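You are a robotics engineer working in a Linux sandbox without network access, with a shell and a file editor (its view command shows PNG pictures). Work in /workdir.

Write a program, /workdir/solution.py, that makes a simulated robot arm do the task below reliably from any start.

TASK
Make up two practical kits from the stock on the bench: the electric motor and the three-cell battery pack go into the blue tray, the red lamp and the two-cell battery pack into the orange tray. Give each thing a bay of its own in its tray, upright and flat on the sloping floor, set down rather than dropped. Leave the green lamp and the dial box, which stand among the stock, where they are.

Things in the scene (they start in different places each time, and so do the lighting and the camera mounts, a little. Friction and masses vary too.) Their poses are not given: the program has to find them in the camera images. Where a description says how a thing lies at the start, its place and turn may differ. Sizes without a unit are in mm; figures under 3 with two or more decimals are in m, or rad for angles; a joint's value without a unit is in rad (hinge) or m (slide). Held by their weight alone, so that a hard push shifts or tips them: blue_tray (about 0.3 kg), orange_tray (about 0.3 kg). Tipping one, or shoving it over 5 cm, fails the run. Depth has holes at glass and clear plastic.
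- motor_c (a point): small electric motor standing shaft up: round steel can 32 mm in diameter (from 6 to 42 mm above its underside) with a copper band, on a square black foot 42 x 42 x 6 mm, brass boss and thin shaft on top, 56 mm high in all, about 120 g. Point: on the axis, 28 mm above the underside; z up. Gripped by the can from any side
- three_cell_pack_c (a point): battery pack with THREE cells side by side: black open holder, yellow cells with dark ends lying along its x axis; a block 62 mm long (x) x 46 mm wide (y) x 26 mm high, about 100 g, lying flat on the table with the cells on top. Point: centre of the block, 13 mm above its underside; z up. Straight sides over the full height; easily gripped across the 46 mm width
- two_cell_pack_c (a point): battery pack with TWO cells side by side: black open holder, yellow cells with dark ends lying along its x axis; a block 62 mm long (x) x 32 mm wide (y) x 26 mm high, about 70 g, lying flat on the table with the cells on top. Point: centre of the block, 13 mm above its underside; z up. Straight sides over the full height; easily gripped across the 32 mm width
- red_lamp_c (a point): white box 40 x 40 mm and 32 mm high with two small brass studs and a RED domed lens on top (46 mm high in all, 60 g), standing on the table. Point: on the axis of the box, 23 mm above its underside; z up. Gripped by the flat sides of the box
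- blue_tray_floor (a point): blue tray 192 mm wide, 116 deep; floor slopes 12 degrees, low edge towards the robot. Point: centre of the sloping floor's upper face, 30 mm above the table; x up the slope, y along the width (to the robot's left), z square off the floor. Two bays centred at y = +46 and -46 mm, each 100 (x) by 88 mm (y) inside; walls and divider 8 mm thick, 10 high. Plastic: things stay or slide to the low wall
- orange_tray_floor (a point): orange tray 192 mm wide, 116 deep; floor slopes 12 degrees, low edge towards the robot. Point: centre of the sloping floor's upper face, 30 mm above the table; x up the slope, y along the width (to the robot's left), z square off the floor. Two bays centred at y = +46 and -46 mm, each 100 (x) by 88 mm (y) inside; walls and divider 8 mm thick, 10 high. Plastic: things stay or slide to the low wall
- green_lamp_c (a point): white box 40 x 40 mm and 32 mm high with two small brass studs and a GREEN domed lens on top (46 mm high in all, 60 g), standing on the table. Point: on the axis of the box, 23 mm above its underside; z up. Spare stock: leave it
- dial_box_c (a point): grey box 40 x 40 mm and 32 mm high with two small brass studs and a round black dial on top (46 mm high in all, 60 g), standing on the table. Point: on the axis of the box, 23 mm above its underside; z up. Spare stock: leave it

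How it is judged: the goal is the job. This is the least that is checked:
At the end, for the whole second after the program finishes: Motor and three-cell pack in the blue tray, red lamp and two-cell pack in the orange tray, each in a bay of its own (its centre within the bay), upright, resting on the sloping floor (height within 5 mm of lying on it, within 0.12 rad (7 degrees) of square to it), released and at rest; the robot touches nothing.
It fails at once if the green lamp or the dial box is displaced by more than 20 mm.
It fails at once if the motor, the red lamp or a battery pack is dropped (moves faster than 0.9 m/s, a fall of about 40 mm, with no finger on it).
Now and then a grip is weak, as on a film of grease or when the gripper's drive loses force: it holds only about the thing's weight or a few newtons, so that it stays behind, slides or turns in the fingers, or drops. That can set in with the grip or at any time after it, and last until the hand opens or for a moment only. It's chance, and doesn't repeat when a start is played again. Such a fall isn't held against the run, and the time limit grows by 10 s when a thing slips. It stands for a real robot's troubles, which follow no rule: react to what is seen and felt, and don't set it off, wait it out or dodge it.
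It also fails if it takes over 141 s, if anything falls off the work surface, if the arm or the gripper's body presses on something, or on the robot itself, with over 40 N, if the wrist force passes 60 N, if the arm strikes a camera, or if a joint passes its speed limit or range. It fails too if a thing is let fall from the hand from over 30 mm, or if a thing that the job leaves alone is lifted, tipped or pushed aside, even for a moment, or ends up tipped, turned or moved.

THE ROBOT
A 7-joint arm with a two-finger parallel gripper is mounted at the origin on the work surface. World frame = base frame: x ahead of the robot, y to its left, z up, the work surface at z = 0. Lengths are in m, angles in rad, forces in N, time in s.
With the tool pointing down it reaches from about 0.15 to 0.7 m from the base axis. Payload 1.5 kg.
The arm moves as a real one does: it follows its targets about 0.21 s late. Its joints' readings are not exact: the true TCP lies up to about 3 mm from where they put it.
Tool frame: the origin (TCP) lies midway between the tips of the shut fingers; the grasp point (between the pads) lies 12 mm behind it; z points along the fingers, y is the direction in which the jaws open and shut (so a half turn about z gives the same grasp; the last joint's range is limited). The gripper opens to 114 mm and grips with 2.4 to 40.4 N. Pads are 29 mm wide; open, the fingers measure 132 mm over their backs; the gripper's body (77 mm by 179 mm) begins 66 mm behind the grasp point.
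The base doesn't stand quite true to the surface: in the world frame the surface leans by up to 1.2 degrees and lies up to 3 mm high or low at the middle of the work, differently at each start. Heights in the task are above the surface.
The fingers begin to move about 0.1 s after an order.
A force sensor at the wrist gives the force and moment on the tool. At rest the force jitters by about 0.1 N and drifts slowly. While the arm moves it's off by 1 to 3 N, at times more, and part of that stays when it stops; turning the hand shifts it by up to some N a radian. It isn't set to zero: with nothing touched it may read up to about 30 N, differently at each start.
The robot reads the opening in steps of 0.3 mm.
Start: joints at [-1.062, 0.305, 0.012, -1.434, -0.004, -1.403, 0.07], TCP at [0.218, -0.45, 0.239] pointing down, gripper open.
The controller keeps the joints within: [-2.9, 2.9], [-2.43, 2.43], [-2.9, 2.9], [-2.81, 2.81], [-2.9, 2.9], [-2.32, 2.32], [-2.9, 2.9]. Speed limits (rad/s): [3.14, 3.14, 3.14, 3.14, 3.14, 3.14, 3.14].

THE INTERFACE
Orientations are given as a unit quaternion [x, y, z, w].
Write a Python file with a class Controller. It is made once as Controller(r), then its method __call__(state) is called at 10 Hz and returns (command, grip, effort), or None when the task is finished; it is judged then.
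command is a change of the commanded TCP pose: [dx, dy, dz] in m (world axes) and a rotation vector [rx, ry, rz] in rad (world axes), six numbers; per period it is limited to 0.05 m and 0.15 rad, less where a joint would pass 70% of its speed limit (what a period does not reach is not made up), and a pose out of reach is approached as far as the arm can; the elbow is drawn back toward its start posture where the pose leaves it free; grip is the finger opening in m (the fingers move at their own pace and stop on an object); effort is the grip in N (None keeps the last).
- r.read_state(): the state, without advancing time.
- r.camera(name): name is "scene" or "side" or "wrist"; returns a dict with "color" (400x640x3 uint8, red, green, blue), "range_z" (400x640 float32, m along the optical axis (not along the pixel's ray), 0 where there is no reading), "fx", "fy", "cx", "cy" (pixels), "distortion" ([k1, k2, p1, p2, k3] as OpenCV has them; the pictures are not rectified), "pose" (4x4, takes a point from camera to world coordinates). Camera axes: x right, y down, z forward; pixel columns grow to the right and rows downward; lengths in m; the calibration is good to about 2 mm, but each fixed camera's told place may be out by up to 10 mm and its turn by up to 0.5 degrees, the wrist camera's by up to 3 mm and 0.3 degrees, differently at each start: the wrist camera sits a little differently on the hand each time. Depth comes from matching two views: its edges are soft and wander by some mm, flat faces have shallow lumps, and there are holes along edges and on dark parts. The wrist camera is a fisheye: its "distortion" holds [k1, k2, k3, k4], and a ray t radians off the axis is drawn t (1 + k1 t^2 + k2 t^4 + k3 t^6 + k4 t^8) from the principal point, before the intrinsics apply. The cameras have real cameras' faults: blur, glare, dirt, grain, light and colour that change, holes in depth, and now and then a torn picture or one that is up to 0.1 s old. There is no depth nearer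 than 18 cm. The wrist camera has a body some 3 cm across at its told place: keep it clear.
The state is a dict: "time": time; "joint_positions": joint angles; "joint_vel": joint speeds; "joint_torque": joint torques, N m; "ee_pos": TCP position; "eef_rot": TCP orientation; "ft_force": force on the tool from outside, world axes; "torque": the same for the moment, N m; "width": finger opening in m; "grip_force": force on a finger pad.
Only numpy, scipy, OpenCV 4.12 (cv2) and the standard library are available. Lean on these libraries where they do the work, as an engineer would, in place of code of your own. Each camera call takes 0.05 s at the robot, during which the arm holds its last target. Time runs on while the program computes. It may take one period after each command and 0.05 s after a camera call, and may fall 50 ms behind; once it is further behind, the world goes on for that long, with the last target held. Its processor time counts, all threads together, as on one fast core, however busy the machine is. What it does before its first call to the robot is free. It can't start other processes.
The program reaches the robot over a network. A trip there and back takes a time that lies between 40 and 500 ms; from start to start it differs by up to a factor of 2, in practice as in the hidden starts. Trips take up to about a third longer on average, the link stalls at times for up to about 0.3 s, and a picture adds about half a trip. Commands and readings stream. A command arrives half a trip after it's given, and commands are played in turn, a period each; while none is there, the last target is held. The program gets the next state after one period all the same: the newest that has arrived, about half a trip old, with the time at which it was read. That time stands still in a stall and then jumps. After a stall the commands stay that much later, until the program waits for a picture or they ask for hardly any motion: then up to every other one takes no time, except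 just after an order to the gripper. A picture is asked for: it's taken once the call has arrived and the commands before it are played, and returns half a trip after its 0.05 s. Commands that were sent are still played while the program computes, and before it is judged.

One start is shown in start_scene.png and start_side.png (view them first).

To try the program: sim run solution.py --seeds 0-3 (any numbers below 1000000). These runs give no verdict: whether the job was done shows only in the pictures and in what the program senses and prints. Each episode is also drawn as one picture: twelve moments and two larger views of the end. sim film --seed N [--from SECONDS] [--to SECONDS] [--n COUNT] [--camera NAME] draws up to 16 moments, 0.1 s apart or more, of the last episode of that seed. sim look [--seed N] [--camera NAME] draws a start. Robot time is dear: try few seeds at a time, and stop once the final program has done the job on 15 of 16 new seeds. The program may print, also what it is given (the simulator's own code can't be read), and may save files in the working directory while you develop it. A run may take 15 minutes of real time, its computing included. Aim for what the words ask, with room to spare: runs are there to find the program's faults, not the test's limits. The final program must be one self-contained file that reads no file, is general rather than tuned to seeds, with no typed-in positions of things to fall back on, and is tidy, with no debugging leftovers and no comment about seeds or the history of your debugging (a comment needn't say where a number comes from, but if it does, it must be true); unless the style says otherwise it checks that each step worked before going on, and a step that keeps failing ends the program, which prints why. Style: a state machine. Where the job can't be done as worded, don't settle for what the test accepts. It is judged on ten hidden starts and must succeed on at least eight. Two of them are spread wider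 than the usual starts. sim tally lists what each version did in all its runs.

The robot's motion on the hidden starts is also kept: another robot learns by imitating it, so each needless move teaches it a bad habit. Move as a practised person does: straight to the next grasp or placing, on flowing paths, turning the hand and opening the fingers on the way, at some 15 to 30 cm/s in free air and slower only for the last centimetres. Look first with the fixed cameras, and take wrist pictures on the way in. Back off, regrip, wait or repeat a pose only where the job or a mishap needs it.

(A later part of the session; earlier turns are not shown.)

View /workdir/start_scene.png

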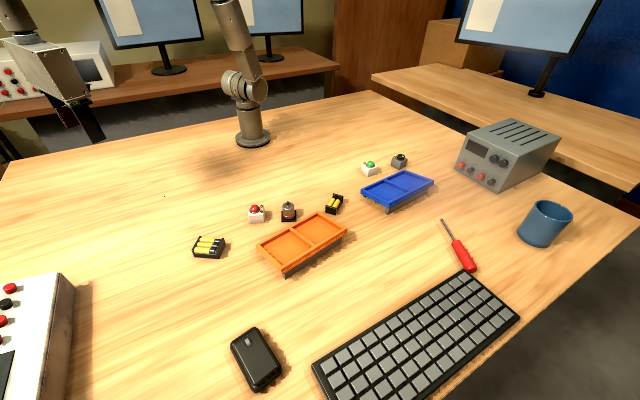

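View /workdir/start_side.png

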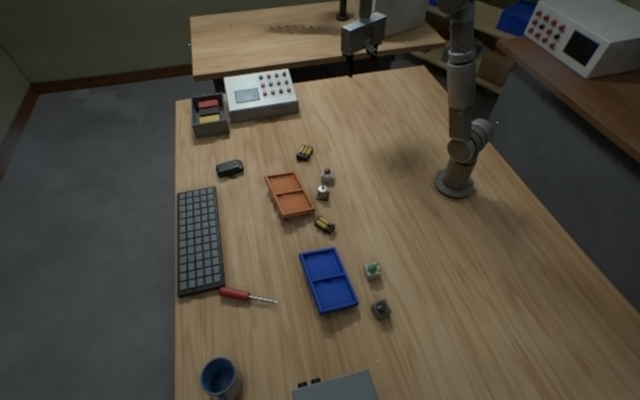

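```bash
cd /workdir; python3 -c "
from util import *
from scipy.spatial.transform import Rotation as R
for j,fn in enumerate(sorted(glob.glob('sv/*'))):
  log,fr=pickle.load(open(fn,'rb'));Rw=[]
  for n,f,tag,st in fr:
    if n!='wrist':continue
    T=np.eye(4);T[:3,:3]=R.from_quat(st['eef_rot']).as_matrix();T[:3,3]=st['ee_pos']
    print(tag,st['time'],st['ee_pos'],f['pose'][:3,3],(np.linalg.inv(T)@f['pose'])[:3,3],st['width'])
    if tag=='still':
      P=cloud(f,1);c,s=plane(P,f['range_z']>0);print('   ',c,s);z=P[...,2]-P[...,:2]@c[:2]-c[2]
      c=cv2.applyColorMap(np.clip((z+.01)/.07*255,0,255).astype('uint8'),cv2.COLORMAP_TURBO);c[f['range_z']==0]=0
      Rw.append(np.hstack([((f['color'][...,::-1]/255)**.6*255).astype('uint8'),c]))
  cv2.imwrite(f'w{j}.png',np.vstack([Rw[k] for k in (0,1,3,6)]))
  if j==0:
    print(np.linalg.inv(T)@f['pose'])
    for st,p,q,w in log: print('%.2f'%st['time'],p,st['ee_pos'],'%.3f'%(R.from_quat(q)*R.from_quat(st['eef_rot']).inv()).magnitude(),'%.4f'%st['width'],st['ft_force'].round(1),st['joint_positions'].round(2))
"
```

View /workdir/w0.png

View /workdir/pics/film_18_2.png

```text
arrive 2.3833 [ 0.4137 -0.3042  0.1349] [ 0.4796 -0.317   0.3043] [ 0.0669  0.0122 -0.169 ] 0.070077
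still 3.2 [ 0.4168 -0.3027  0.1319] [ 0.4878 -0.3085  0.2966] [ 0.0715  0.0063 -0.1644] 0.070077
    [ 0.007   0.0111 -0.0043] 0.0008081402969917147
arrive 5.1167 [ 0.4176 -0.0564  0.1322] [ 0.4728 -0.0192  0.2973] [ 0.066   0.0134 -0.1647] 0.070077
still 5.9333 [ 0.4163 -0.0528  0.1325] [ 0.4694 -0.0057  0.2974] [ 0.0713  0.0059 -0.1647] 0.070077
    [ 0.0084  0.0143 -0.0039] 0.0008089382298777584
arrive 8.45 [0.4174 0.1454 0.132 ] [0.4744 0.0992 0.2969] [ 0.0737  0.0074 -0.1646] 0.070077
still 9.2667 [0.417  0.1473 0.132 ] [0.4724 0.1023 0.2969] [ 0.0717  0.0063 -0.1646] 0.070077
    [ 0.0038  0.0126 -0.0019] 0.0007996764942116818
arrive 10.8833 [0.417  0.3411 0.1029] [0.488  0.3241 0.269 ] [ 0.0718  0.0162 -0.1658] 0.070077
still 11.7 [0.4169 0.3472 0.1021] [0.488  0.3416 0.2669] [ 0.0717  0.0063 -0.1646] 0.070077
    [ 0.005   0.0131 -0.0026] 0.0007595516211896139
arrive 13.4167 [0.6124 0.2471 0.1311] [0.6424 0.2461 0.3055] [ 0.0652  0.0016 -0.1645] 0.070077
still 14.2333 [0.6171 0.247  0.1321] [0.6521 0.2418 0.3082] [ 0.0715  0.0058 -0.1647] 0.070077
    [ 0.0056  0.0117 -0.0032] 0.000810758343152726
arrive 17.65 [ 0.7058 -0.2504  0.1222] [ 0.7401 -0.2516  0.2987] [ 0.0708  0.0018 -0.1653] 0.070077
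still 18.4667 [ 0.7071 -0.2527  0.122 ] [ 0.7423 -0.2581  0.2981] [ 0.0717  0.0061 -0.1646] 0.070077
    [ 0.0061  0.0106 -0.0053] 0.0007819697272360367
arrive 21.0833 [ 0.451  -0.105   0.1521] [ 0.4676 -0.0376  0.317 ] [ 0.0694  0.012  -0.1645] 0.000329
still 21.9 [ 0.4459 -0.1026  0.1528] [ 0.4562 -0.0318  0.3168] [ 0.0717  0.006  -0.1638] 0.000329
    [ 0.0087  0.0163 -0.004 ] 0.0008324109819312709
[[ 0.1236  0.7704 -0.6254  0.8352]
 [-0.9923  0.0923 -0.0824  0.1834]
 [-0.0058  0.6308  0.7759 -0.8124]
 [ 0.      0.      0.      1.    ]]
0.00 [ 0.2227 -0.446   0.2355] [ 0.2209 -0.4473  0.2365] 0.010 0.1142 [ -0.5  -5.2 -20.1] [-1.06  0.3   0.01 -1.44  0.   -1.4   0.07]
0.47 [ 0.2277 -0.4423  0.2328] [ 0.2207 -0.4474  0.2365] 0.038 0.1142 [ -0.7  -5.4 -20.2] [-1.06  0.3   0.01 -1.44  0.   -1.4   0.07]
0.57 [ 0.2356 -0.4364  0.2286] [ 0.2207 -0.4474  0.2365] 0.083 0.1142 [ -0.8  -5.4 -20.1] [-1.06  0.3   0.01 -1.44  0.   -1.4   0.07]
0.67 [ 0.246  -0.4287  0.223 ] [ 0.2206 -0.4475  0.2366] 0.139 0.1082 [ -0.6  -5.  -20.2] [-1.06  0.3   0.01 -1.44  0.   -1.4   0.07]
0.77 [ 0.2584 -0.4195  0.2164] [ 0.221  -0.4477  0.2367] 0.199 0.0974 [ -0.9  -5.8 -20.1] [-1.06  0.3   0.02 -1.44 -0.   -1.4   0.06]
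0.87 [ 0.2725 -0.4091  0.2089] [ 0.2233 -0.4457  0.2343] 0.256 0.0862 [ -1.   -6.  -19.8] [-1.05  0.3   0.02 -1.45 -0.01 -1.39  0.05]
0.97 [ 0.2878 -0.3978  0.2007] [ 0.2319 -0.4392  0.2303] 0.298 0.0750 [ -1.8  -5.5 -18.6] [-1.04  0.3   0.03 -1.46 -0.01 -1.38  0.03]
1.07 [ 0.3039 -0.3859  0.1921] [ 0.2438 -0.4311  0.2249] 0.329 0.0707 [ -0.7  -5.8 -19.4] [-1.02  0.3   0.04 -1.48 -0.01 -1.36  0.  ]
1.17 [ 0.3204 -0.3737  0.1832] [ 0.2563 -0.422   0.2185] 0.353 0.0701 [ -1.2  -5.6 -19.8] [-1.    0.29  0.06 -1.5  -0.02 -1.35 -0.03]
1.27 [ 0.337  -0.3614  0.1744] [ 0.27   -0.412   0.2113] 0.370 0.0701 [ -2.1  -5.8 -19.9] [-0.98  0.29  0.08 -1.53 -0.02 -1.33 -0.07]
1.37 [ 0.3531 -0.3495  0.1658] [ 0.2849 -0.401   0.2036] 0.377 0.0701 [ -1.2  -5.5 -21.5] [-0.96  0.29  0.09 -1.55 -0.03 -1.3  -0.11]
1.47 [ 0.3684 -0.3382  0.1576] [ 0.3008 -0.3892  0.1964] 0.374 0.0701 [ -0.4  -4.6 -21.3] [-0.93  0.29  0.11 -1.57 -0.03 -1.28 -0.15]
1.57 [ 0.3824 -0.3278  0.1501] [ 0.3176 -0.3765  0.1893] 0.361 0.0701 [ -1.1  -3.8 -20. ] [-0.9   0.29  0.13 -1.58 -0.04 -1.26 -0.19]
1.67 [ 0.3949 -0.3186  0.1434] [ 0.3336 -0.3646  0.181 ] 0.339 0.0701 [ -1.5  -4.2 -20.7] [-0.88  0.3   0.15 -1.6  -0.05 -1.24 -0.24]
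1.77 [ 0.4053 -0.3109  0.1379] [ 0.3495 -0.3526  0.1726] 0.308 0.0701 [ -0.1  -5.2 -20.6] [-0.85  0.31  0.17 -1.61 -0.06 -1.22 -0.28]
1.87 [ 0.4132 -0.3051  0.1337] [ 0.3645 -0.3413  0.1646] 0.268 0.0701 [ -0.5  -4.6 -20.1] [-0.83  0.32  0.19 -1.62 -0.07 -1.2  -0.32]
1.97 [ 0.4182 -0.3013  0.1309] [ 0.3784 -0.3309  0.1571] 0.218 0.0701 [ -0.6  -3.5 -20.1] [-0.8   0.33  0.2  -1.62 -0.07 -1.18 -0.36]
2.07 [ 0.42 -0.3   0.13] [ 0.3907 -0.3215  0.1505] 0.158 0.0701 [ -0.1  -4.4 -20.9] [-0.78  0.34  0.21 -1.63 -0.08 -1.17 -0.39]
2.17 [ 0.42 -0.3   0.13] [ 0.4011 -0.3138  0.1448] 0.100 0.0701 [ -1.   -3.4 -19.9] [-0.76  0.35  0.22 -1.63 -0.09 -1.16 -0.42]
2.48 [ 0.42 -0.3   0.13] [ 0.416  -0.3023  0.1329] 0.012 0.0701 [ -0.8  -3.9 -20.2] [-0.73  0.38  0.23 -1.63 -0.09 -1.14 -0.47]
2.58 [ 0.42 -0.3   0.13] [ 0.4162 -0.3021  0.1319] 0.008 0.0701 [ -1.   -3.9 -20.1] [-0.73  0.38  0.22 -1.63 -0.09 -1.14 -0.47]
2.68 [ 0.42 -0.3   0.13] [ 0.4157 -0.3024  0.1313] 0.007 0.0701 [ -1.2  -3.9 -20.1] [-0.72  0.38  0.22 -1.63 -0.09 -1.14 -0.48]
2.78 [ 0.42 -0.3   0.13] [ 0.4156 -0.3025  0.1312] 0.007 0.0701 [ -0.9  -3.9 -20.3] [-0.72  0.38  0.21 -1.63 -0.09 -1.14 -0.48]
2.88 [ 0.42 -0.3   0.13] [ 0.4161 -0.3026  0.1315] 0.007 0.0701 [ -1.1  -3.8 -20.1] [-0.71  0.38  0.21 -1.63 -0.09 -1.14 -0.48]
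2.98 [ 0.42   -0.2975  0.13  ] [ 0.4165 -0.3027  0.1317] 0.014 0.0701 [ -1.   -4.  -20.1] [-0.71  0.38  0.2  -1.62 -0.08 -1.14 -0.48]
3.30 [ 0.42   -0.2904  0.13  ] [ 0.4169 -0.3027  0.132 ] 0.036 0.0701 [ -0.8  -4.  -20.1] [-0.69  0.38  0.18 -1.62 -0.08 -1.14 -0.49]
3.40 [ 0.42   -0.2794  0.13  ] [ 0.4169 -0.3027  0.132 ] 0.071 0.0701 [ -0.9  -4.1 -20.1] [-0.69  0.38  0.18 -1.62 -0.08 -1.14 -0.49]
3.50 [ 0.42  -0.265  0.13 ] [ 0.4173 -0.3022  0.132 ] 0.114 0.0701 [ -1.1  -4.1 -19.9] [-0.69  0.38  0.17 -1.62 -0.08 -1.14 -0.49]
3.60 [ 0.42   -0.2478  0.13  ] [ 0.4187 -0.3     0.1315] 0.159 0.0701 [ -0.4  -4.7 -19.8] [-0.68  0.38  0.17 -1.62 -0.07 -1.14 -0.5 ]
3.70 [ 0.42   -0.2286  0.13  ] [ 0.4173 -0.2937  0.1307] 0.201 0.0701 [ -0.7  -4.7 -20. ] [-0.67  0.38  0.17 -1.63 -0.07 -1.13 -0.51]
3.80 [ 0.42   -0.2077  0.13  ] [ 0.4157 -0.2843  0.131 ] 0.238 0.0701 [ -1.   -3.8 -19.4] [-0.66  0.36  0.17 -1.65 -0.07 -1.13 -0.53]
3.90 [ 0.42  -0.186  0.13 ] [ 0.4158 -0.2701  0.1315] 0.263 0.0701 [ -1.4  -3.8 -19.6] [-0.64  0.35  0.17 -1.68 -0.07 -1.12 -0.55]
4.00 [ 0.42  -0.164  0.13 ] [ 0.4172 -0.2518  0.1319] 0.277 0.0701 [ -0.5  -3.1 -20.2] [-0.61  0.33  0.18 -1.71 -0.07 -1.11 -0.57]
4.10 [ 0.42   -0.1423  0.13  ] [ 0.4185 -0.2309  0.1322] 0.282 0.0701 [ -1.1  -4.3 -20.2] [-0.58  0.3   0.19 -1.73 -0.07 -1.1  -0.59]
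4.20 [ 0.42   -0.1214  0.13  ] [ 0.4189 -0.2099  0.1324] 0.282 0.0701 [ -1.4  -3.5 -19.8] [-0.55  0.28  0.2  -1.76 -0.07 -1.1  -0.62]
4.30 [ 0.42   -0.1022  0.13  ] [ 0.4185 -0.1893  0.1324] 0.277 0.0701 [ -0.7  -3.4 -20.2] [-0.52  0.26  0.21 -1.79 -0.06 -1.09 -0.64]
4.40 [ 0.42  -0.085  0.13 ] [ 0.4186 -0.1676  0.1325] 0.263 0.0701 [ -2.4  -3.8 -20.5] [-0.49  0.24  0.22 -1.82 -0.06 -1.08 -0.67]
4.50 [ 0.42   -0.0706  0.13  ] [ 0.4185 -0.1463  0.1326] 0.241 0.0701 [ -2.7  -2.5 -18.7] [-0.45  0.23  0.23 -1.84 -0.06 -1.08 -0.69]
4.60 [ 0.42   -0.0596  0.13  ] [ 0.4183 -0.1258  0.1326] 0.210 0.0701 [ -1.3  -3.5 -19.6] [-0.42  0.21  0.24 -1.86 -0.06 -1.07 -0.71]
4.70 [ 0.42   -0.0525  0.13  ] [ 0.4182 -0.1067  0.1326] 0.172 0.0701 [ -1.6  -3.9 -19.2] [-0.39  0.2   0.25 -1.87 -0.06 -1.07 -0.73]
4.80 [ 0.42 -0.05  0.13] [ 0.418  -0.0897  0.1326] 0.126 0.0701 [ -1.3  -2.7 -20.5] [-0.36  0.19  0.26 -1.89 -0.06 -1.07 -0.75]
4.90 [ 0.42 -0.05  0.13] [ 0.4177 -0.0755  0.1325] 0.080 0.0701 [ -1.8  -3.4 -20.2] [-0.33  0.18  0.26 -1.89 -0.06 -1.06 -0.76]
5.22 [ 0.42 -0.05  0.13] [ 0.4173 -0.054   0.1321] 0.012 0.0701 [ -2.   -3.4 -20.4] [-0.27  0.18  0.26 -1.9  -0.05 -1.06 -0.78]
5.32 [ 0.42 -0.05  0.13] [ 0.4171 -0.0533  0.132 ] 0.009 0.0701 [ -1.7  -3.3 -20.3] [-0.27  0.18  0.26 -1.9  -0.05 -1.06 -0.78]
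5.42 [ 0.42 -0.05  0.13] [ 0.4168 -0.0531  0.132 ] 0.009 0.0701 [ -2.1  -3.3 -20. ] [-0.26  0.18  0.25 -1.9  -0.05 -1.06 -0.78]
5.52 [ 0.42 -0.05  0.13] [ 0.4162 -0.053   0.132 ] 0.008 0.0701 [ -2.1  -3.5 -19.9] [-0.26  0.18  0.24 -1.9  -0.05 -1.06 -0.79]
5.62 [ 0.42 -0.05  0.13] [ 0.4156 -0.0529  0.1319] 0.008 0.0701 [ -1.9  -3.5 -20. ] [-0.25  0.18  0.23 -1.9  -0.05 -1.06 -0.79]
5.72 [ 0.42   -0.0489  0.13  ] [ 0.415  -0.0529  0.1321] 0.006 0.0701 [ -1.8  -3.6 -20.1] [-0.24  0.18  0.22 -1.9  -0.05 -1.06 -0.79]
6.03 [ 0.42   -0.0457  0.13  ] [ 0.4166 -0.0527  0.1323] 0.026 0.0701 [ -2.   -3.2 -19.9] [-0.21  0.18  0.2  -1.9  -0.04 -1.06 -0.8 ]
6.13 [ 0.42   -0.0407  0.13  ] [ 0.4167 -0.0527  0.1322] 0.061 0.0701 [ -1.9  -3.4 -20.1] [-0.21  0.18  0.19 -1.89 -0.04 -1.06 -0.8 ]
6.23 [ 0.42  -0.034  0.13 ] [ 0.4168 -0.0524  0.1321] 0.105 0.0701 [ -1.8  -3.6 -20.1] [-0.21  0.18  0.19 -1.89 -0.04 -1.06 -0.79]
6.33 [ 0.42   -0.0258  0.13  ] [ 0.4169 -0.0509  0.132 ] 0.151 0.0701 [ -1.7  -3.5 -20.3] [-0.2   0.19  0.18 -1.89 -0.04 -1.06 -0.78]
6.43 [ 0.42   -0.0163  0.13  ] [ 0.4169 -0.0478  0.132 ] 0.195 0.0701 [ -1.6  -3.6 -20.3] [-0.18  0.19  0.17 -1.89 -0.04 -1.06 -0.75]
6.53 [ 0.42   -0.0057  0.13  ] [ 0.417 -0.043  0.132] 0.237 0.0701 [ -0.6  -4.  -20.2] [-0.16  0.19  0.17 -1.89 -0.04 -1.06 -0.71]
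6.63 [0.42   0.0058 0.13  ] [ 0.4171 -0.0366  0.132 ] 0.274 0.0701 [ -2.3  -4.2 -20.3] [-0.14  0.19  0.16 -1.89 -0.04 -1.06 -0.65]
6.73 [0.42   0.0179 0.13  ] [ 0.4173 -0.0287  0.132 ] 0.306 0.0701 [ -0.6  -3.4 -20.6] [-0.12  0.19  0.15 -1.89 -0.03 -1.06 -0.58]
6.83 [0.42   0.0305 0.13  ] [ 0.4173 -0.0195  0.1321] 0.330 0.0701 [ -0.8  -3.7 -19.9] [-0.09  0.19  0.14 -1.89 -0.03 -1.06 -0.5 ]
6.93 [0.42   0.0435 0.13  ] [ 0.4174 -0.0092  0.1321] 0.349 0.0701 [ -1.2  -3.6 -19.2] [-0.06  0.19  0.13 -1.89 -0.03 -1.06 -0.4 ]
7.03 [0.42   0.0565 0.13  ] [0.4175 0.0021 0.132 ] 0.362 0.0701 [ -1.3  -3.1 -20.1] [-0.02  0.19  0.13 -1.89 -0.03 -1.06 -0.3 ]
7.13 [0.42   0.0695 0.13  ] [0.4178 0.014  0.132 ] 0.369 0.0701 [ -0.1  -3.8 -19.9] [ 0.01  0.19  0.12 -1.89 -0.03 -1.06 -0.19]
7.23 [0.42   0.0821 0.13  ] [0.4179 0.0265 0.132 ] 0.370 0.0701 [ -1.2  -3.8 -19.6] [ 0.05  0.19  0.12 -1.89 -0.03 -1.06 -0.07]
7.33 [0.42   0.0942 0.13  ] [0.4179 0.0393 0.132 ] 0.363 0.0701 [ -1.5  -3.6 -20.5] [ 0.08  0.19  0.11 -1.88 -0.03 -1.06  0.05]
7.43 [0.42   0.1057 0.13  ] [0.4179 0.0522 0.132 ] 0.349 0.0701 [ -1.1  -4.7 -19.7] [ 0.12  0.2   0.1  -1.88 -0.03 -1.06  0.18]
7.53 [0.42   0.1163 0.13  ] [0.4179 0.065  0.132 ] 0.333 0.0701 [ -0.6  -4.2 -19.8] [ 0.15  0.2   0.1  -1.87 -0.03 -1.06  0.29]
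7.63 [0.42   0.1258 0.13  ] [0.4179 0.0776 0.132 ] 0.312 0.0701 [ -0.4  -4.4 -20. ] [ 0.19  0.21  0.09 -1.86 -0.03 -1.07  0.41]
7.73 [0.42  0.134 0.13 ] [0.4178 0.0898 0.132 ] 0.285 0.0701 [ -1.2  -4.3 -20.7] [ 0.22  0.22  0.09 -1.86 -0.03 -1.07  0.52]
7.83 [0.42   0.1407 0.13  ] [0.4178 0.1012 0.132 ] 0.252 0.0701 [ -1.3  -5.7 -20.3] [ 0.25  0.22  0.08 -1.85 -0.03 -1.07  0.63]
7.93 [0.42   0.1457 0.13  ] [0.4178 0.1118 0.132 ] 0.214 0.0701 [ -1.3  -4.7 -20.2] [ 0.28  0.23  0.07 -1.84 -0.03 -1.07  0.72]
8.03 [0.42   0.1489 0.13  ] [0.4177 0.1214 0.132 ] 0.170 0.0701 [ -1.   -4.1 -19.7] [ 0.31  0.23  0.07 -1.83 -0.02 -1.08  0.81]
8.13 [0.42 0.15 0.13] [0.4176 0.1297 0.132 ] 0.120 0.0701 [ -0.6  -4.4 -19.8] [ 0.33  0.24  0.06 -1.82 -0.02 -1.08  0.88]
8.23 [0.42 0.15 0.13] [0.4176 0.1366 0.132 ] 0.073 0.0701 [ -0.7  -4.5 -19.9] [ 0.35  0.25  0.06 -1.82 -0.02 -1.08  0.94]
8.55 [0.42 0.15 0.13] [0.4172 0.1466 0.132 ] 0.006 0.0701 [ -0.5  -4.6 -20.3] [ 0.38  0.25  0.04 -1.81 -0.02 -1.08  1.03]
8.65 [0.42 0.15 0.13] [0.4171 0.147  0.132 ] 0.007 0.0701 [ -0.5  -4.9 -20.1] [ 0.38  0.26  0.04 -1.8  -0.02 -1.08  1.04]
8.75 [0.42 0.15 0.13] [0.4171 0.1471 0.132 ] 0.008 0.0701 [ -0.6  -4.8 -20.2] [ 0.39  0.26  0.04 -1.8  -0.02 -1.09  1.04]
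8.85 [0.42 0.15 0.13] [0.4171 0.1471 0.132 ] 0.008 0.0701 [ -0.6  -4.8 -20.2] [ 0.39  0.26  0.04 -1.8  -0.02 -1.09  1.04]
8.95 [0.42 0.15 0.13] [0.417  0.1472 0.132 ] 0.009 0.0701 [ -0.6  -4.8 -20.2] [ 0.39  0.26  0.03 -1.8  -0.02 -1.09  1.04]
9.05 [0.42   0.1529 0.1296] [0.417  0.1472 0.132 ] 0.016 0.0701 [ -0.5  -4.9 -20.2] [ 0.39  0.26  0.03 -1.8  -0.02 -1.09  1.04]
9.37 [0.42   0.1611 0.1283] [0.417  0.1473 0.1321] 0.039 0.0701 [ -0.7  -4.7 -20.3] [ 0.4   0.26  0.02 -1.8  -0.01 -1.09  1.03]
9.47 [0.42   0.1736 0.1265] [0.417  0.1473 0.132 ] 0.076 0.0701 [ -0.6  -4.9 -20.1] [ 0.4   0.26  0.02 -1.8  -0.01 -1.09  1.03]
9.57 [0.42   0.1897 0.1241] [0.417  0.1482 0.1319] 0.121 0.0701 [ -0.3  -5.  -20.1] [ 0.4   0.26  0.02 -1.8  -0.01 -1.09  1.03]
9.67 [0.42   0.2083 0.1213] [0.417  0.1511 0.1313] 0.168 0.0701 [ -0.5  -4.8 -19.9] [ 0.41  0.26  0.02 -1.8  -0.01 -1.09  1.03]
9.77 [0.42   0.2287 0.1182] [0.418  0.1567 0.1302] 0.210 0.0701 [ -0.2  -6.  -20.5] [ 0.41  0.27  0.03 -1.79 -0.02 -1.08  1.02]
9.87 [0.42  0.25  0.115] [0.418  0.1685 0.1285] 0.239 0.0701 [ -0.9  -5.1 -20.4] [ 0.43  0.28  0.04 -1.78 -0.02 -1.08  1.02]
9.97 [0.42   0.2713 0.1118] [0.4174 0.1871 0.1261] 0.250 0.0701 [ -0.7  -5.3 -19.1] [ 0.45  0.29  0.06 -1.77 -0.02 -1.08  1.  ]
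10.07 [0.42   0.2917 0.1087] [0.4165 0.2069 0.1235] 0.253 0.0701 [ -1.3  -4.5 -18.6] [ 0.48  0.31  0.08 -1.76 -0.03 -1.08  0.99]
10.17 [0.42   0.3103 0.1059] [0.417  0.2257 0.1205] 0.251 0.0701 [ -0.4  -5.1 -19.7] [ 0.5   0.33  0.09 -1.74 -0.04 -1.08  0.97]
10.27 [0.42   0.3264 0.1035] [0.4175 0.246  0.1175] 0.238 0.0701 [ -0.4  -5.4 -19.6] [ 0.52  0.35  0.11 -1.72 -0.05 -1.08  0.96]
10.37 [0.42   0.3389 0.1017] [0.4175 0.2664 0.1144] 0.215 0.0701 [ -0.9  -4.8 -19.9] [ 0.54  0.37  0.13 -1.69 -0.06 -1.08  0.94]
10.47 [0.42   0.3471 0.1004] [0.4175 0.286  0.1114] 0.180 0.0701 [ -1.2  -3.9 -20.2] [ 0.56  0.39  0.15 -1.67 -0.07 -1.09  0.92]
10.57 [0.42 0.35 0.1 ] [0.4174 0.3041 0.1086] 0.135 0.0701 [ -0.7  -3.7 -20.8] [ 0.58  0.42  0.16 -1.64 -0.08 -1.09  0.9 ]
10.67 [0.42 0.35 0.1 ] [0.4173 0.3197 0.1062] 0.088 0.0701 [ -0.5  -3.6 -21. ] [ 0.6   0.44  0.17 -1.62 -0.09 -1.1   0.88]
10.98 [0.42 0.35 0.1 ] [0.417  0.3446 0.1024] 0.014 0.0701 [ -0.8  -3.7 -20.1] [ 0.63  0.47  0.18 -1.57 -0.1  -1.11  0.85]
11.08 [0.42 0.35 0.1 ] [0.417  0.346  0.1023] 0.010 0.0701 [ -0.9  -4.1 -19.9] [ 0.63  0.47  0.18 -1.57 -0.1  -1.11  0.84]
11.18 [0.42 0.35 0.1 ] [0.4167 0.3473 0.1022] 0.008 0.0701 [ -0.9  -3.8 -20.1] [ 0.63  0.47  0.18 -1.57 -0.1  -1.11  0.84]
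11.28 [0.42 0.35 0.1 ] [0.4167 0.3476 0.1022] 0.007 0.0701 [ -1.1  -3.8 -19.9] [ 0.64  0.47  0.18 -1.57 -0.1  -1.11  0.84]
11.38 [0.42 0.35 0.1 ] [0.4169 0.3474 0.1021] 0.008 0.0701 [ -0.9  -4.2 -20.1] [ 0.64  0.48  0.17 -1.57 -0.09 -1.11  0.84]
11.48 [0.4225 0.3487 0.1004] [0.4169 0.3473 0.1021] 0.007 0.0701 [ -0.9  -4.  -20. ] [ 0.65  0.48  0.16 -1.57 -0.09 -1.11  0.84]
11.80 [0.4297 0.3451 0.1015] [0.4169 0.3472 0.1021] 0.010 0.0701 [ -1.1  -3.9 -20.1] [ 0.66  0.48  0.15 -1.56 -0.08 -1.11  0.83]
11.90 [0.4408 0.3396 0.1031] [0.4169 0.3472 0.1021] 0.020 0.0701 [ -1.   -4.1 -19.9] [ 0.66  0.48  0.15 -1.56 -0.08 -1.11  0.83]
12.00 [0.4551 0.3325 0.1053] [0.4177 0.3468 0.1022] 0.034 0.0701 [ -1.1  -4.  -19.9] [ 0.66  0.48  0.14 -1.56 -0.08 -1.11  0.83]
12.10 [0.4719 0.3241 0.1078] [0.4206 0.3457 0.1027] 0.048 0.0701 [ -1.2  -3.7 -20.3] [ 0.66  0.48  0.14 -1.56 -0.08 -1.11  0.82]
12.20 [0.4904 0.3148 0.1106] [0.4269 0.3432 0.1037] 0.061 0.0701 [ -1.   -4.2 -19.9] [ 0.65  0.48  0.13 -1.55 -0.08 -1.11  0.81]
12.30 [0.51   0.305  0.1135] [0.4378 0.3377 0.1053] 0.070 0.0701 [ -1.1  -4.  -19.9] [ 0.64  0.49  0.12 -1.54 -0.09 -1.1   0.79]
12.40 [0.53   0.295  0.1165] [0.4517 0.3306 0.1073] 0.076 0.0701 [ -1.3  -3.1 -19.6] [ 0.63  0.49  0.11 -1.53 -0.09 -1.1   0.78]
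12.50 [0.5496 0.2852 0.1194] [0.4674 0.3217 0.1096] 0.082 0.0701 [ -0.7  -4.9 -20.1] [ 0.61  0.5   0.1  -1.51 -0.1  -1.1   0.75]
12.60 [0.5681 0.2759 0.1222] [0.4853 0.3124 0.1122] 0.083 0.0701 [ -1.4  -4.3 -20.3] [ 0.59  0.51  0.1  -1.49 -0.11 -1.09  0.73]
12.70 [0.5849 0.2675 0.1247] [0.5047 0.3031 0.1151] 0.080 0.0701 [ -0.8  -4.6 -19.2] [ 0.57  0.52  0.09 -1.47 -0.12 -1.09  0.7 ]
12.80 [0.5992 0.2604 0.1269] [0.5244 0.2935 0.118 ] 0.074 0.0701 [ -0.7  -3.  -19.5] [ 0.55  0.53  0.08 -1.44 -0.13 -1.08  0.68]
12.90 [0.6103 0.2549 0.1285] [0.5437 0.284  0.1209] 0.065 0.0701 [ -1.5  -3.4 -20. ] [ 0.53  0.54  0.07 -1.42 -0.13 -1.08  0.65]
13.00 [0.6175 0.2513 0.1296] [0.5619 0.2749 0.1236] 0.054 0.0701 [ -1.1  -4.2 -20.2] [ 0.51  0.55  0.07 -1.39 -0.14 -1.07  0.63]
13.10 [0.62 0.25 0.13] [0.5784 0.2666 0.1261] 0.039 0.0701 [ -0.3  -3.4 -20. ] [ 0.49  0.57  0.06 -1.37 -0.14 -1.06  0.61]
13.20 [0.62 0.25 0.13] [0.5926 0.2592 0.1282] 0.025 0.0701 [ -0.4  -4.3 -20.2] [ 0.47  0.58  0.06 -1.35 -0.15 -1.06  0.59]
13.52 [0.62 0.25 0.13] [0.615  0.2473 0.1316] 0.009 0.0701 [ -1.   -3.9 -19.9] [ 0.45  0.6   0.05 -1.31 -0.15 -1.05  0.56]
13.62 [0.62 0.25 0.13] [0.6158 0.2479 0.1318] 0.007 0.0701 [ -1.   -4.2 -19.7] [ 0.45  0.6   0.05 -1.31 -0.15 -1.05  0.56]
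13.72 [0.62 0.25 0.13] [0.6158 0.2493 0.132 ] 0.006 0.0701 [ -1.   -4.2 -19.9] [ 0.45  0.6   0.05 -1.31 -0.15 -1.05  0.56]
13.82 [0.62 0.25 0.13] [0.6161 0.2494 0.1321] 0.006 0.0701 [ -1.   -3.9 -20. ] [ 0.45  0.6   0.05 -1.31 -0.15 -1.05  0.56]
13.92 [0.62 0.25 0.13] [0.6166 0.248  0.1321] 0.008 0.0701 [ -0.9  -3.9 -19.8] [ 0.45  0.6   0.05 -1.31 -0.15 -1.05  0.56]
14.02 [0.6203 0.2486 0.13  ] [0.6165 0.2482 0.1321] 0.007 0.0701 [ -1.4  -3.9 -20. ] [ 0.45  0.6   0.05 -1.31 -0.15 -1.05  0.56]
14.33 [0.621  0.2444 0.1299] [0.6172 0.2467 0.1321] 0.009 0.0701 [ -1.   -3.6 -19.8] [ 0.45  0.6   0.04 -1.31 -0.15 -1.05  0.56]
14.43 [0.6222 0.2376 0.1298] [0.6172 0.2466 0.1321] 0.009 0.0701 [ -1.1  -3.9 -20. ] [ 0.45  0.6   0.04 -1.31 -0.15 -1.05  0.56]
14.53 [0.6239 0.2285 0.1296] [0.6174 0.2464 0.1321] 0.008 0.0701 [ -1.2  -3.8 -20.2] [ 0.45  0.6   0.04 -1.31 -0.15 -1.05  0.55]
14.63 [0.6259 0.2172 0.1293] [0.6178 0.246  0.1321] 0.007 0.0701 [ -1.3  -3.4 -19.7] [ 0.45  0.6   0.04 -1.31 -0.15 -1.05  0.55]
14.73 [0.6283 0.2039 0.1291] [0.6195 0.2429 0.132 ] 0.007 0.0701 [ -1.   -3.3 -19.1] [ 0.45  0.6   0.04 -1.31 -0.14 -1.05  0.54]
14.83 [0.631  0.1887 0.1288] [0.62   0.2357 0.1296] 0.006 0.0701 [ -1.4  -3.4 -20.1] [ 0.44  0.6   0.04 -1.31 -0.14 -1.05  0.53]
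14.93 [0.6341 0.1719 0.1284] [0.6213 0.2263 0.1292] 0.007 0.0701 [ -1.7  -3.6 -20.2] [ 0.42  0.59  0.04 -1.32 -0.14 -1.04  0.51]
15.03 [0.6374 0.1536 0.1281] [0.6233 0.2148 0.1298] 0.008 0.0701 [ -1.4  -4.3 -19.7] [ 0.41  0.59  0.03 -1.33 -0.13 -1.04  0.49]
15.13 [0.6409 0.134  0.1277] [0.6256 0.2015 0.1303] 0.008 0.0701 [ -1.1  -3.5 -19.1] [ 0.38  0.58  0.03 -1.34 -0.13 -1.03  0.47]
15.23 [0.6446 0.1134 0.1273] [0.6283 0.1865 0.1305] 0.008 0.0701 [ -1.3  -3.5 -19.7] [ 0.36  0.58  0.03 -1.35 -0.12 -1.02  0.44]
15.33 [0.6485 0.0918 0.1268] [0.6313 0.17   0.1305] 0.008 0.0701 [ -1.5  -3.1 -19.1] [ 0.33  0.57  0.03 -1.36 -0.11 -1.02  0.41]
15.43 [0.6525 0.0695 0.1264] [0.6346 0.152  0.1302] 0.008 0.0701 [ -1.2  -3.7 -19.4] [ 0.3   0.57  0.03 -1.36 -0.1  -1.01  0.38]
15.53 [0.6566 0.0466 0.1259] [0.6381 0.1326 0.1298] 0.008 0.0701 [ -1.4  -4.  -20.5] [ 0.27  0.57  0.03 -1.37 -0.1  -1.01  0.34]
15.63 [0.6608 0.0234 0.1255] [0.6418 0.1122 0.1295] 0.009 0.0701 [ -1.3  -3.7 -19.6] [ 0.24  0.56  0.03 -1.37 -0.09 -1.    0.3 ]
15.73 [0.665 0.    0.125] [0.6455 0.0907 0.1291] 0.009 0.0701 [ -0.6  -3.1 -19. ] [ 0.2   0.56  0.03 -1.37 -0.08 -1.    0.26]
15.83 [ 0.6692 -0.0234  0.1245] [0.6483 0.0677 0.1288] 0.010 0.0701 [ -1.2  -3.4 -19.2] [ 0.16  0.56  0.03 -1.37 -0.07 -1.    0.22]
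15.93 [ 0.6734 -0.0466  0.1241] [0.6515 0.044  0.1296] 0.012 0.0701 [ -0.2  -3.3 -19.4] [ 0.12  0.57  0.03 -1.37 -0.06 -1.    0.18]
16.03 [ 0.6775 -0.0695  0.1236] [0.6559 0.0206 0.1304] 0.013 0.0701 [ -0.8  -4.7 -19.5] [ 0.08  0.57  0.03 -1.36 -0.05 -1.    0.13]
16.13 [ 0.6815 -0.0918  0.1232] [ 0.66   -0.0025  0.1301] 0.013 0.0701 [ -1.9  -3.5 -20.3] [ 0.04  0.58  0.03 -1.34 -0.05 -1.01  0.09]
16.23 [ 0.6854 -0.1134  0.1227] [ 0.664  -0.0258  0.1297] 0.014 0.0701 [ -0.3  -4.6 -19.4] [-0.    0.59  0.04 -1.33 -0.04 -1.01  0.05]
16.33 [ 0.6891 -0.134   0.1223] [ 0.6681 -0.0488  0.1293] 0.014 0.0701 [ -0.2  -3.9 -19.1] [-0.05  0.6   0.04 -1.31 -0.03 -1.02  0.01]
16.43 [ 0.6926 -0.1536  0.1219] [ 0.6721 -0.0716  0.1289] 0.014 0.0701 [ -1.2  -3.9 -20. ] [-0.08  0.61  0.05 -1.28 -0.03 -1.03 -0.03]
16.53 [ 0.6959 -0.1719  0.1216] [ 0.676  -0.0938  0.1285] 0.014 0.0701 [ -1.3  -4.6 -19.8] [-0.12  0.63  0.05 -1.26 -0.03 -1.04 -0.07]
16.63 [ 0.699  -0.1887  0.1212] [ 0.6798 -0.1154  0.1281] 0.014 0.0701 [ -1.7  -3.4 -20. ] [-0.16  0.64  0.06 -1.23 -0.02 -1.05 -0.1 ]
16.73 [ 0.7017 -0.2039  0.1209] [ 0.6834 -0.136   0.1277] 0.014 0.0701 [ -1.9  -4.5 -19.6] [-0.19  0.66  0.06 -1.2  -0.02 -1.07 -0.13]
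16.83 [ 0.7041 -0.2172  0.1207] [ 0.6868 -0.1557  0.1273] 0.014 0.0701 [ -1.   -4.  -19.5] [-0.23  0.68  0.07 -1.17 -0.02 -1.08 -0.16]
16.93 [ 0.7061 -0.2285  0.1204] [ 0.69  -0.174  0.127] 0.014 0.0701 [ -1.3  -4.7 -19.3] [-0.26  0.7   0.08 -1.14 -0.02 -1.1  -0.19]
17.03 [ 0.7078 -0.2376  0.1202] [ 0.6929 -0.1908  0.1267] 0.014 0.0701 [  0.   -4.4 -20.1] [-0.28  0.71  0.08 -1.1  -0.02 -1.11 -0.21]
17.13 [ 0.709  -0.2444  0.1201] [ 0.6956 -0.2059  0.1264] 0.014 0.0701 [ -1.5  -3.7 -20.4] [-0.31  0.73  0.09 -1.07 -0.02 -1.13 -0.23]
17.23 [ 0.7097 -0.2486  0.12  ] [ 0.6984 -0.2192  0.126 ] 0.014 0.0701 [ -0.6  -3.3 -20. ] [-0.33  0.75  0.1  -1.04 -0.02 -1.14 -0.25]
17.33 [ 0.71 -0.25  0.12] [ 0.7011 -0.2302  0.1248] 0.012 0.0701 [ -0.9  -3.5 -19.7] [-0.34  0.76  0.1  -1.02 -0.02 -1.16 -0.26]
17.43 [ 0.71 -0.25  0.12] [ 0.7033 -0.239   0.1236] 0.011 0.0701 [ -1.1  -4.  -20.3] [-0.36  0.78  0.11 -0.99 -0.03 -1.17 -0.27]
17.75 [ 0.71 -0.25  0.12] [ 0.7063 -0.2523  0.122 ] 0.009 0.0701 [ -1.3  -4.1 -20.3] [-0.38  0.8   0.12 -0.95 -0.03 -1.18 -0.29]
17.85 [ 0.71 -0.25  0.12] [ 0.7068 -0.2522  0.122 ] 0.008 0.0701 [ -1.2  -3.9 -19.7] [-0.38  0.8   0.12 -0.95 -0.03 -1.19 -0.29]
17.95 [ 0.71 -0.25  0.12] [ 0.7076 -0.2504  0.122 ] 0.006 0.0701 [ -1.1  -3.6 -19.9] [-0.38  0.8   0.12 -0.95 -0.03 -1.19 -0.29]
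18.05 [ 0.71 -0.25  0.12] [ 0.7075 -0.2511  0.1221] 0.006 0.0701 [ -1.   -4.2 -19.6] [-0.38  0.8   0.12 -0.95 -0.03 -1.19 -0.29]
18.15 [ 0.71 -0.25  0.12] [ 0.7073 -0.2517  0.1221] 0.007 0.0701 [ -1.   -3.9 -20. ] [-0.38  0.8   0.12 -0.95 -0.03 -1.19 -0.29]
18.25 [ 0.7087 -0.2492  0.1202] [ 0.7072 -0.2521  0.1221] 0.013 0.0701 [ -0.9  -3.7 -19.6] [-0.38  0.8   0.12 -0.95 -0.03 -1.19 -0.29]
18.57 [ 0.7049 -0.247   0.1206] [ 0.7071 -0.2528  0.1221] 0.036 0.0701 [ -1.   -3.7 -19.9] [-0.38  0.8   0.12 -0.95 -0.03 -1.19 -0.29]
18.67 [ 0.6988 -0.2436  0.1213] [ 0.707  -0.2528  0.122 ] 0.071 0.0701 [ -1.   -3.6 -19.8] [-0.38  0.8   0.12 -0.95 -0.03 -1.19 -0.29]
18.77 [ 0.6907 -0.2389  0.1222] [ 0.7071 -0.2528  0.122 ] 0.116 0.0638 [ -0.9  -3.7 -19.8] [-0.38  0.8   0.12 -0.95 -0.03 -1.19 -0.29]
18.87 [ 0.6808 -0.2332  0.1234] [ 0.7056 -0.2519  0.1201] 0.162 0.0533 [ -0.3  -4.1 -20.4] [-0.38  0.8   0.13 -0.96 -0.03 -1.18 -0.3 ]
18.97 [ 0.6694 -0.2266  0.1247] [ 0.7012 -0.2494  0.119 ] 0.207 0.0418 [ -0.7  -3.5 -20.5] [-0.38  0.79  0.13 -0.98 -0.03 -1.18 -0.32]
19.07 [ 0.6565 -0.2192  0.1262] [ 0.6954 -0.2461  0.1208] 0.248 0.0306 [ -1.6  -4.1 -20.2] [-0.39  0.78  0.13 -1.   -0.03 -1.18 -0.35]
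19.17 [ 0.6426 -0.2111  0.1278] [ 0.6878 -0.2417  0.1223] 0.284 0.0194 [ -1.2  -3.7 -19.5] [-0.39  0.76  0.14 -1.03 -0.03 -1.17 -0.39]
19.27 [ 0.6277 -0.2025  0.1295] [ 0.6784 -0.2363  0.1236] 0.316 0.0079 [ -1.   -4.7 -19.9] [-0.39  0.73  0.15 -1.07 -0.03 -1.16 -0.44]
19.37 [ 0.6122 -0.1936  0.1313] [ 0.6674 -0.23    0.1251] 0.343 0.0010 [ -1.   -3.4 -20.2] [-0.4   0.71  0.15 -1.11 -0.03 -1.16 -0.5 ]
19.47 [ 0.5962 -0.1844  0.1331] [ 0.6551 -0.2228  0.1268] 0.364 0.0003 [ -1.1  -3.8 -19.6] [-0.4   0.68  0.16 -1.16 -0.04 -1.15 -0.57]
19.57 [ 0.58  -0.175  0.135] [ 0.6415 -0.215   0.1286] 0.379 0.0003 [ -0.9  -4.1 -20.3] [-0.41  0.65  0.17 -1.21 -0.04 -1.15 -0.64]
19.67 [ 0.5638 -0.1656  0.1369] [ 0.6271 -0.2066  0.1305] 0.389 0.0003 [ -0.8  -3.9 -19.9] [-0.41  0.61  0.18 -1.26 -0.04 -1.14 -0.72]
19.77 [ 0.5478 -0.1564  0.1387] [ 0.6119 -0.1978  0.1324] 0.393 0.0003 [ -1.5  -3.7 -19.5] [-0.42  0.58  0.19 -1.31 -0.04 -1.14 -0.79]
19.87 [ 0.5323 -0.1475  0.1405] [ 0.5962 -0.1886  0.1344] 0.392 0.0003 [ -1.9  -2.9 -20.2] [-0.42  0.55  0.2  -1.35 -0.04 -1.14 -0.87]
19.97 [ 0.5174 -0.1389  0.1422] [ 0.5803 -0.1793  0.1365] 0.385 0.0003 [ -2.1  -3.7 -21. ] [-0.42  0.51  0.21 -1.4  -0.04 -1.13 -0.95]
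20.07 [ 0.5035 -0.1308  0.1438] [ 0.5643 -0.17    0.1385] 0.373 0.0003 [ -1.7  -3.3 -19.5] [-0.42  0.48  0.22 -1.45 -0.05 -1.13 -1.03]
20.17 [ 0.4906 -0.1234  0.1453] [ 0.5482 -0.1617  0.1405] 0.356 0.0003 [ -1.8  -3.6 -20.1] [-0.42  0.45  0.23 -1.5  -0.05 -1.13 -1.11]
20.27 [ 0.4792 -0.1168  0.1466] [ 0.5328 -0.1533  0.1424] 0.333 0.0003 [ -1.9  -2.6 -20.4] [-0.42  0.42  0.24 -1.54 -0.05 -1.13 -1.19]
20.37 [ 0.4693 -0.1111  0.1478] [ 0.5182 -0.1448  0.1442] 0.303 0.0003 [ -2.6  -3.5 -20.5] [-0.41  0.39  0.24 -1.58 -0.05 -1.13 -1.26]
20.47 [ 0.4612 -0.1064  0.1487] [ 0.5044 -0.1367  0.1459] 0.268 0.0003 [ -2.7  -2.8 -19.5] [-0.41  0.36  0.24 -1.62 -0.05 -1.13 -1.33]
20.57 [ 0.4551 -0.103   0.1494] [ 0.4916 -0.1293  0.1475] 0.227 0.0003 [ -2.4  -3.6 -21. ] [-0.4   0.33  0.24 -1.65 -0.05 -1.13 -1.39]
20.67 [ 0.4513 -0.1008  0.1498] [ 0.4801 -0.1226  0.1488] 0.181 0.0003 [ -2.1  -2.9 -19.9] [-0.39  0.31  0.24 -1.68 -0.06 -1.13 -1.45]
20.77 [ 0.45 -0.1   0.15] [ 0.4705 -0.116   0.15  ] 0.129 0.0003 [ -2.2  -3.  -19.9] [-0.38  0.29  0.24 -1.71 -0.06 -1.14 -1.5 ]
20.87 [ 0.45 -0.1   0.15] [ 0.4625 -0.1107  0.151 ] 0.080 0.0003 [ -3.1  -4.3 -20. ] [-0.37  0.27  0.24 -1.73 -0.06 -1.14 -1.53]
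21.18 [ 0.45 -0.1   0.15] [ 0.4489 -0.104   0.1521] 0.013 0.0003 [ -3.1  -3.5 -20. ] [-0.34  0.24  0.22 -1.76 -0.06 -1.14 -1.59]
21.28 [ 0.45 -0.1   0.15] [ 0.4479 -0.1033  0.1521] 0.010 0.0003 [ -2.8  -3.4 -20.1] [-0.34  0.24  0.22 -1.76 -0.05 -1.14 -1.59]
21.38 [ 0.45 -0.1   0.15] [ 0.4474 -0.1031  0.152 ] 0.008 0.0003 [ -2.6  -3.5 -20.2] [-0.33  0.24  0.22 -1.76 -0.05 -1.14 -1.6 ]
21.48 [ 0.45 -0.1   0.15] [ 0.4469 -0.1028  0.152 ] 0.008 0.0003 [ -2.7  -3.6 -20.1] [-0.33  0.24  0.21 -1.76 -0.05 -1.14 -1.6 ]
21.58 [ 0.45 -0.1   0.15] [ 0.4464 -0.1027  0.152 ] 0.007 0.0003 [ -2.9  -3.7 -20.1] [-0.32  0.24  0.2  -1.76 -0.05 -1.14 -1.6 ]
arrive 2.5333 [ 0.4135 -0.3026  0.133 ] [ 0.4793 -0.316   0.3025] [ 0.0661  0.0129 -0.1694] 0.070077
still 3.4167 [ 0.416  -0.3012  0.1302] [ 0.4877 -0.307   0.2945] [ 0.0715  0.0063 -0.1645] 0.070077
    [ 0.0218  0.0077 -0.0117] 0.0008182549515837952
arrive 5.3833 [ 0.4167 -0.0543  0.1305] [ 0.4725 -0.0175  0.2952] [ 0.0655  0.0141 -0.1647] 0.070077
still 6.25 [ 0.4156 -0.0513  0.1308] [ 0.4688 -0.0038  0.2952] [ 0.071   0.0057 -0.1645] 0.070077
    [ 0.0204  0.0084 -0.0114] 0.0008004044293033903
arrive 8.825 [0.4162 0.1473 0.1302] [0.4738 0.1004 0.2948] [ 0.0738  0.0074 -0.1646] 0.070077
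still 9.7 [0.4163 0.1484 0.1303] [0.4723 0.1023 0.2948] [ 0.0721  0.0068 -0.1646] 0.070077
    [ 0.0215  0.0091 -0.0125] 0.000809638192007874
arrive 11.3667 [0.4146 0.3452 0.101 ] [0.4872 0.3264 0.267 ] [ 0.0726  0.0184 -0.166 ] 0.070077
still 12.2333 [0.416  0.3487 0.1003] [0.488  0.3428 0.2649] [ 0.0718  0.0065 -0.1646] 0.070077
    [ 0.0197  0.0097 -0.0128] 0.0007846352621070547
arrive 14.0083 [0.6112 0.251  0.1294] [0.6418 0.249  0.3036] [ 0.0651  0.0025 -0.1644] 0.070077
still 14.8917 [0.6164 0.2481 0.1303] [0.6525 0.2417 0.3062] [ 0.0718  0.0068 -0.1646] 0.070077
    [ 0.0202  0.0079 -0.0122] 0.0007874478981596349
arrive 18.35 [ 0.7051 -0.2489  0.1204] [ 0.7397 -0.2511  0.2968] [ 0.0704  0.0027 -0.1654] 0.070077
still 19.2333 [ 0.7062 -0.2514  0.1203] [ 0.7422 -0.2569  0.2962] [ 0.0717  0.006  -0.1646] 0.070077
    [ 0.0219  0.0066 -0.0128] 0.0007596988583741626
arrive 21.9083 [ 0.4494 -0.1032  0.1503] [ 0.4669 -0.0354  0.315 ] [ 0.0691  0.0129 -0.1645] 0.000329
still 22.7833 [ 0.4456 -0.1011  0.1512] [ 0.4557 -0.0297  0.315 ] [ 0.0717  0.0058 -0.1639] 0.000329
    [ 0.0202  0.0069 -0.0114] 0.000814663591960324
```

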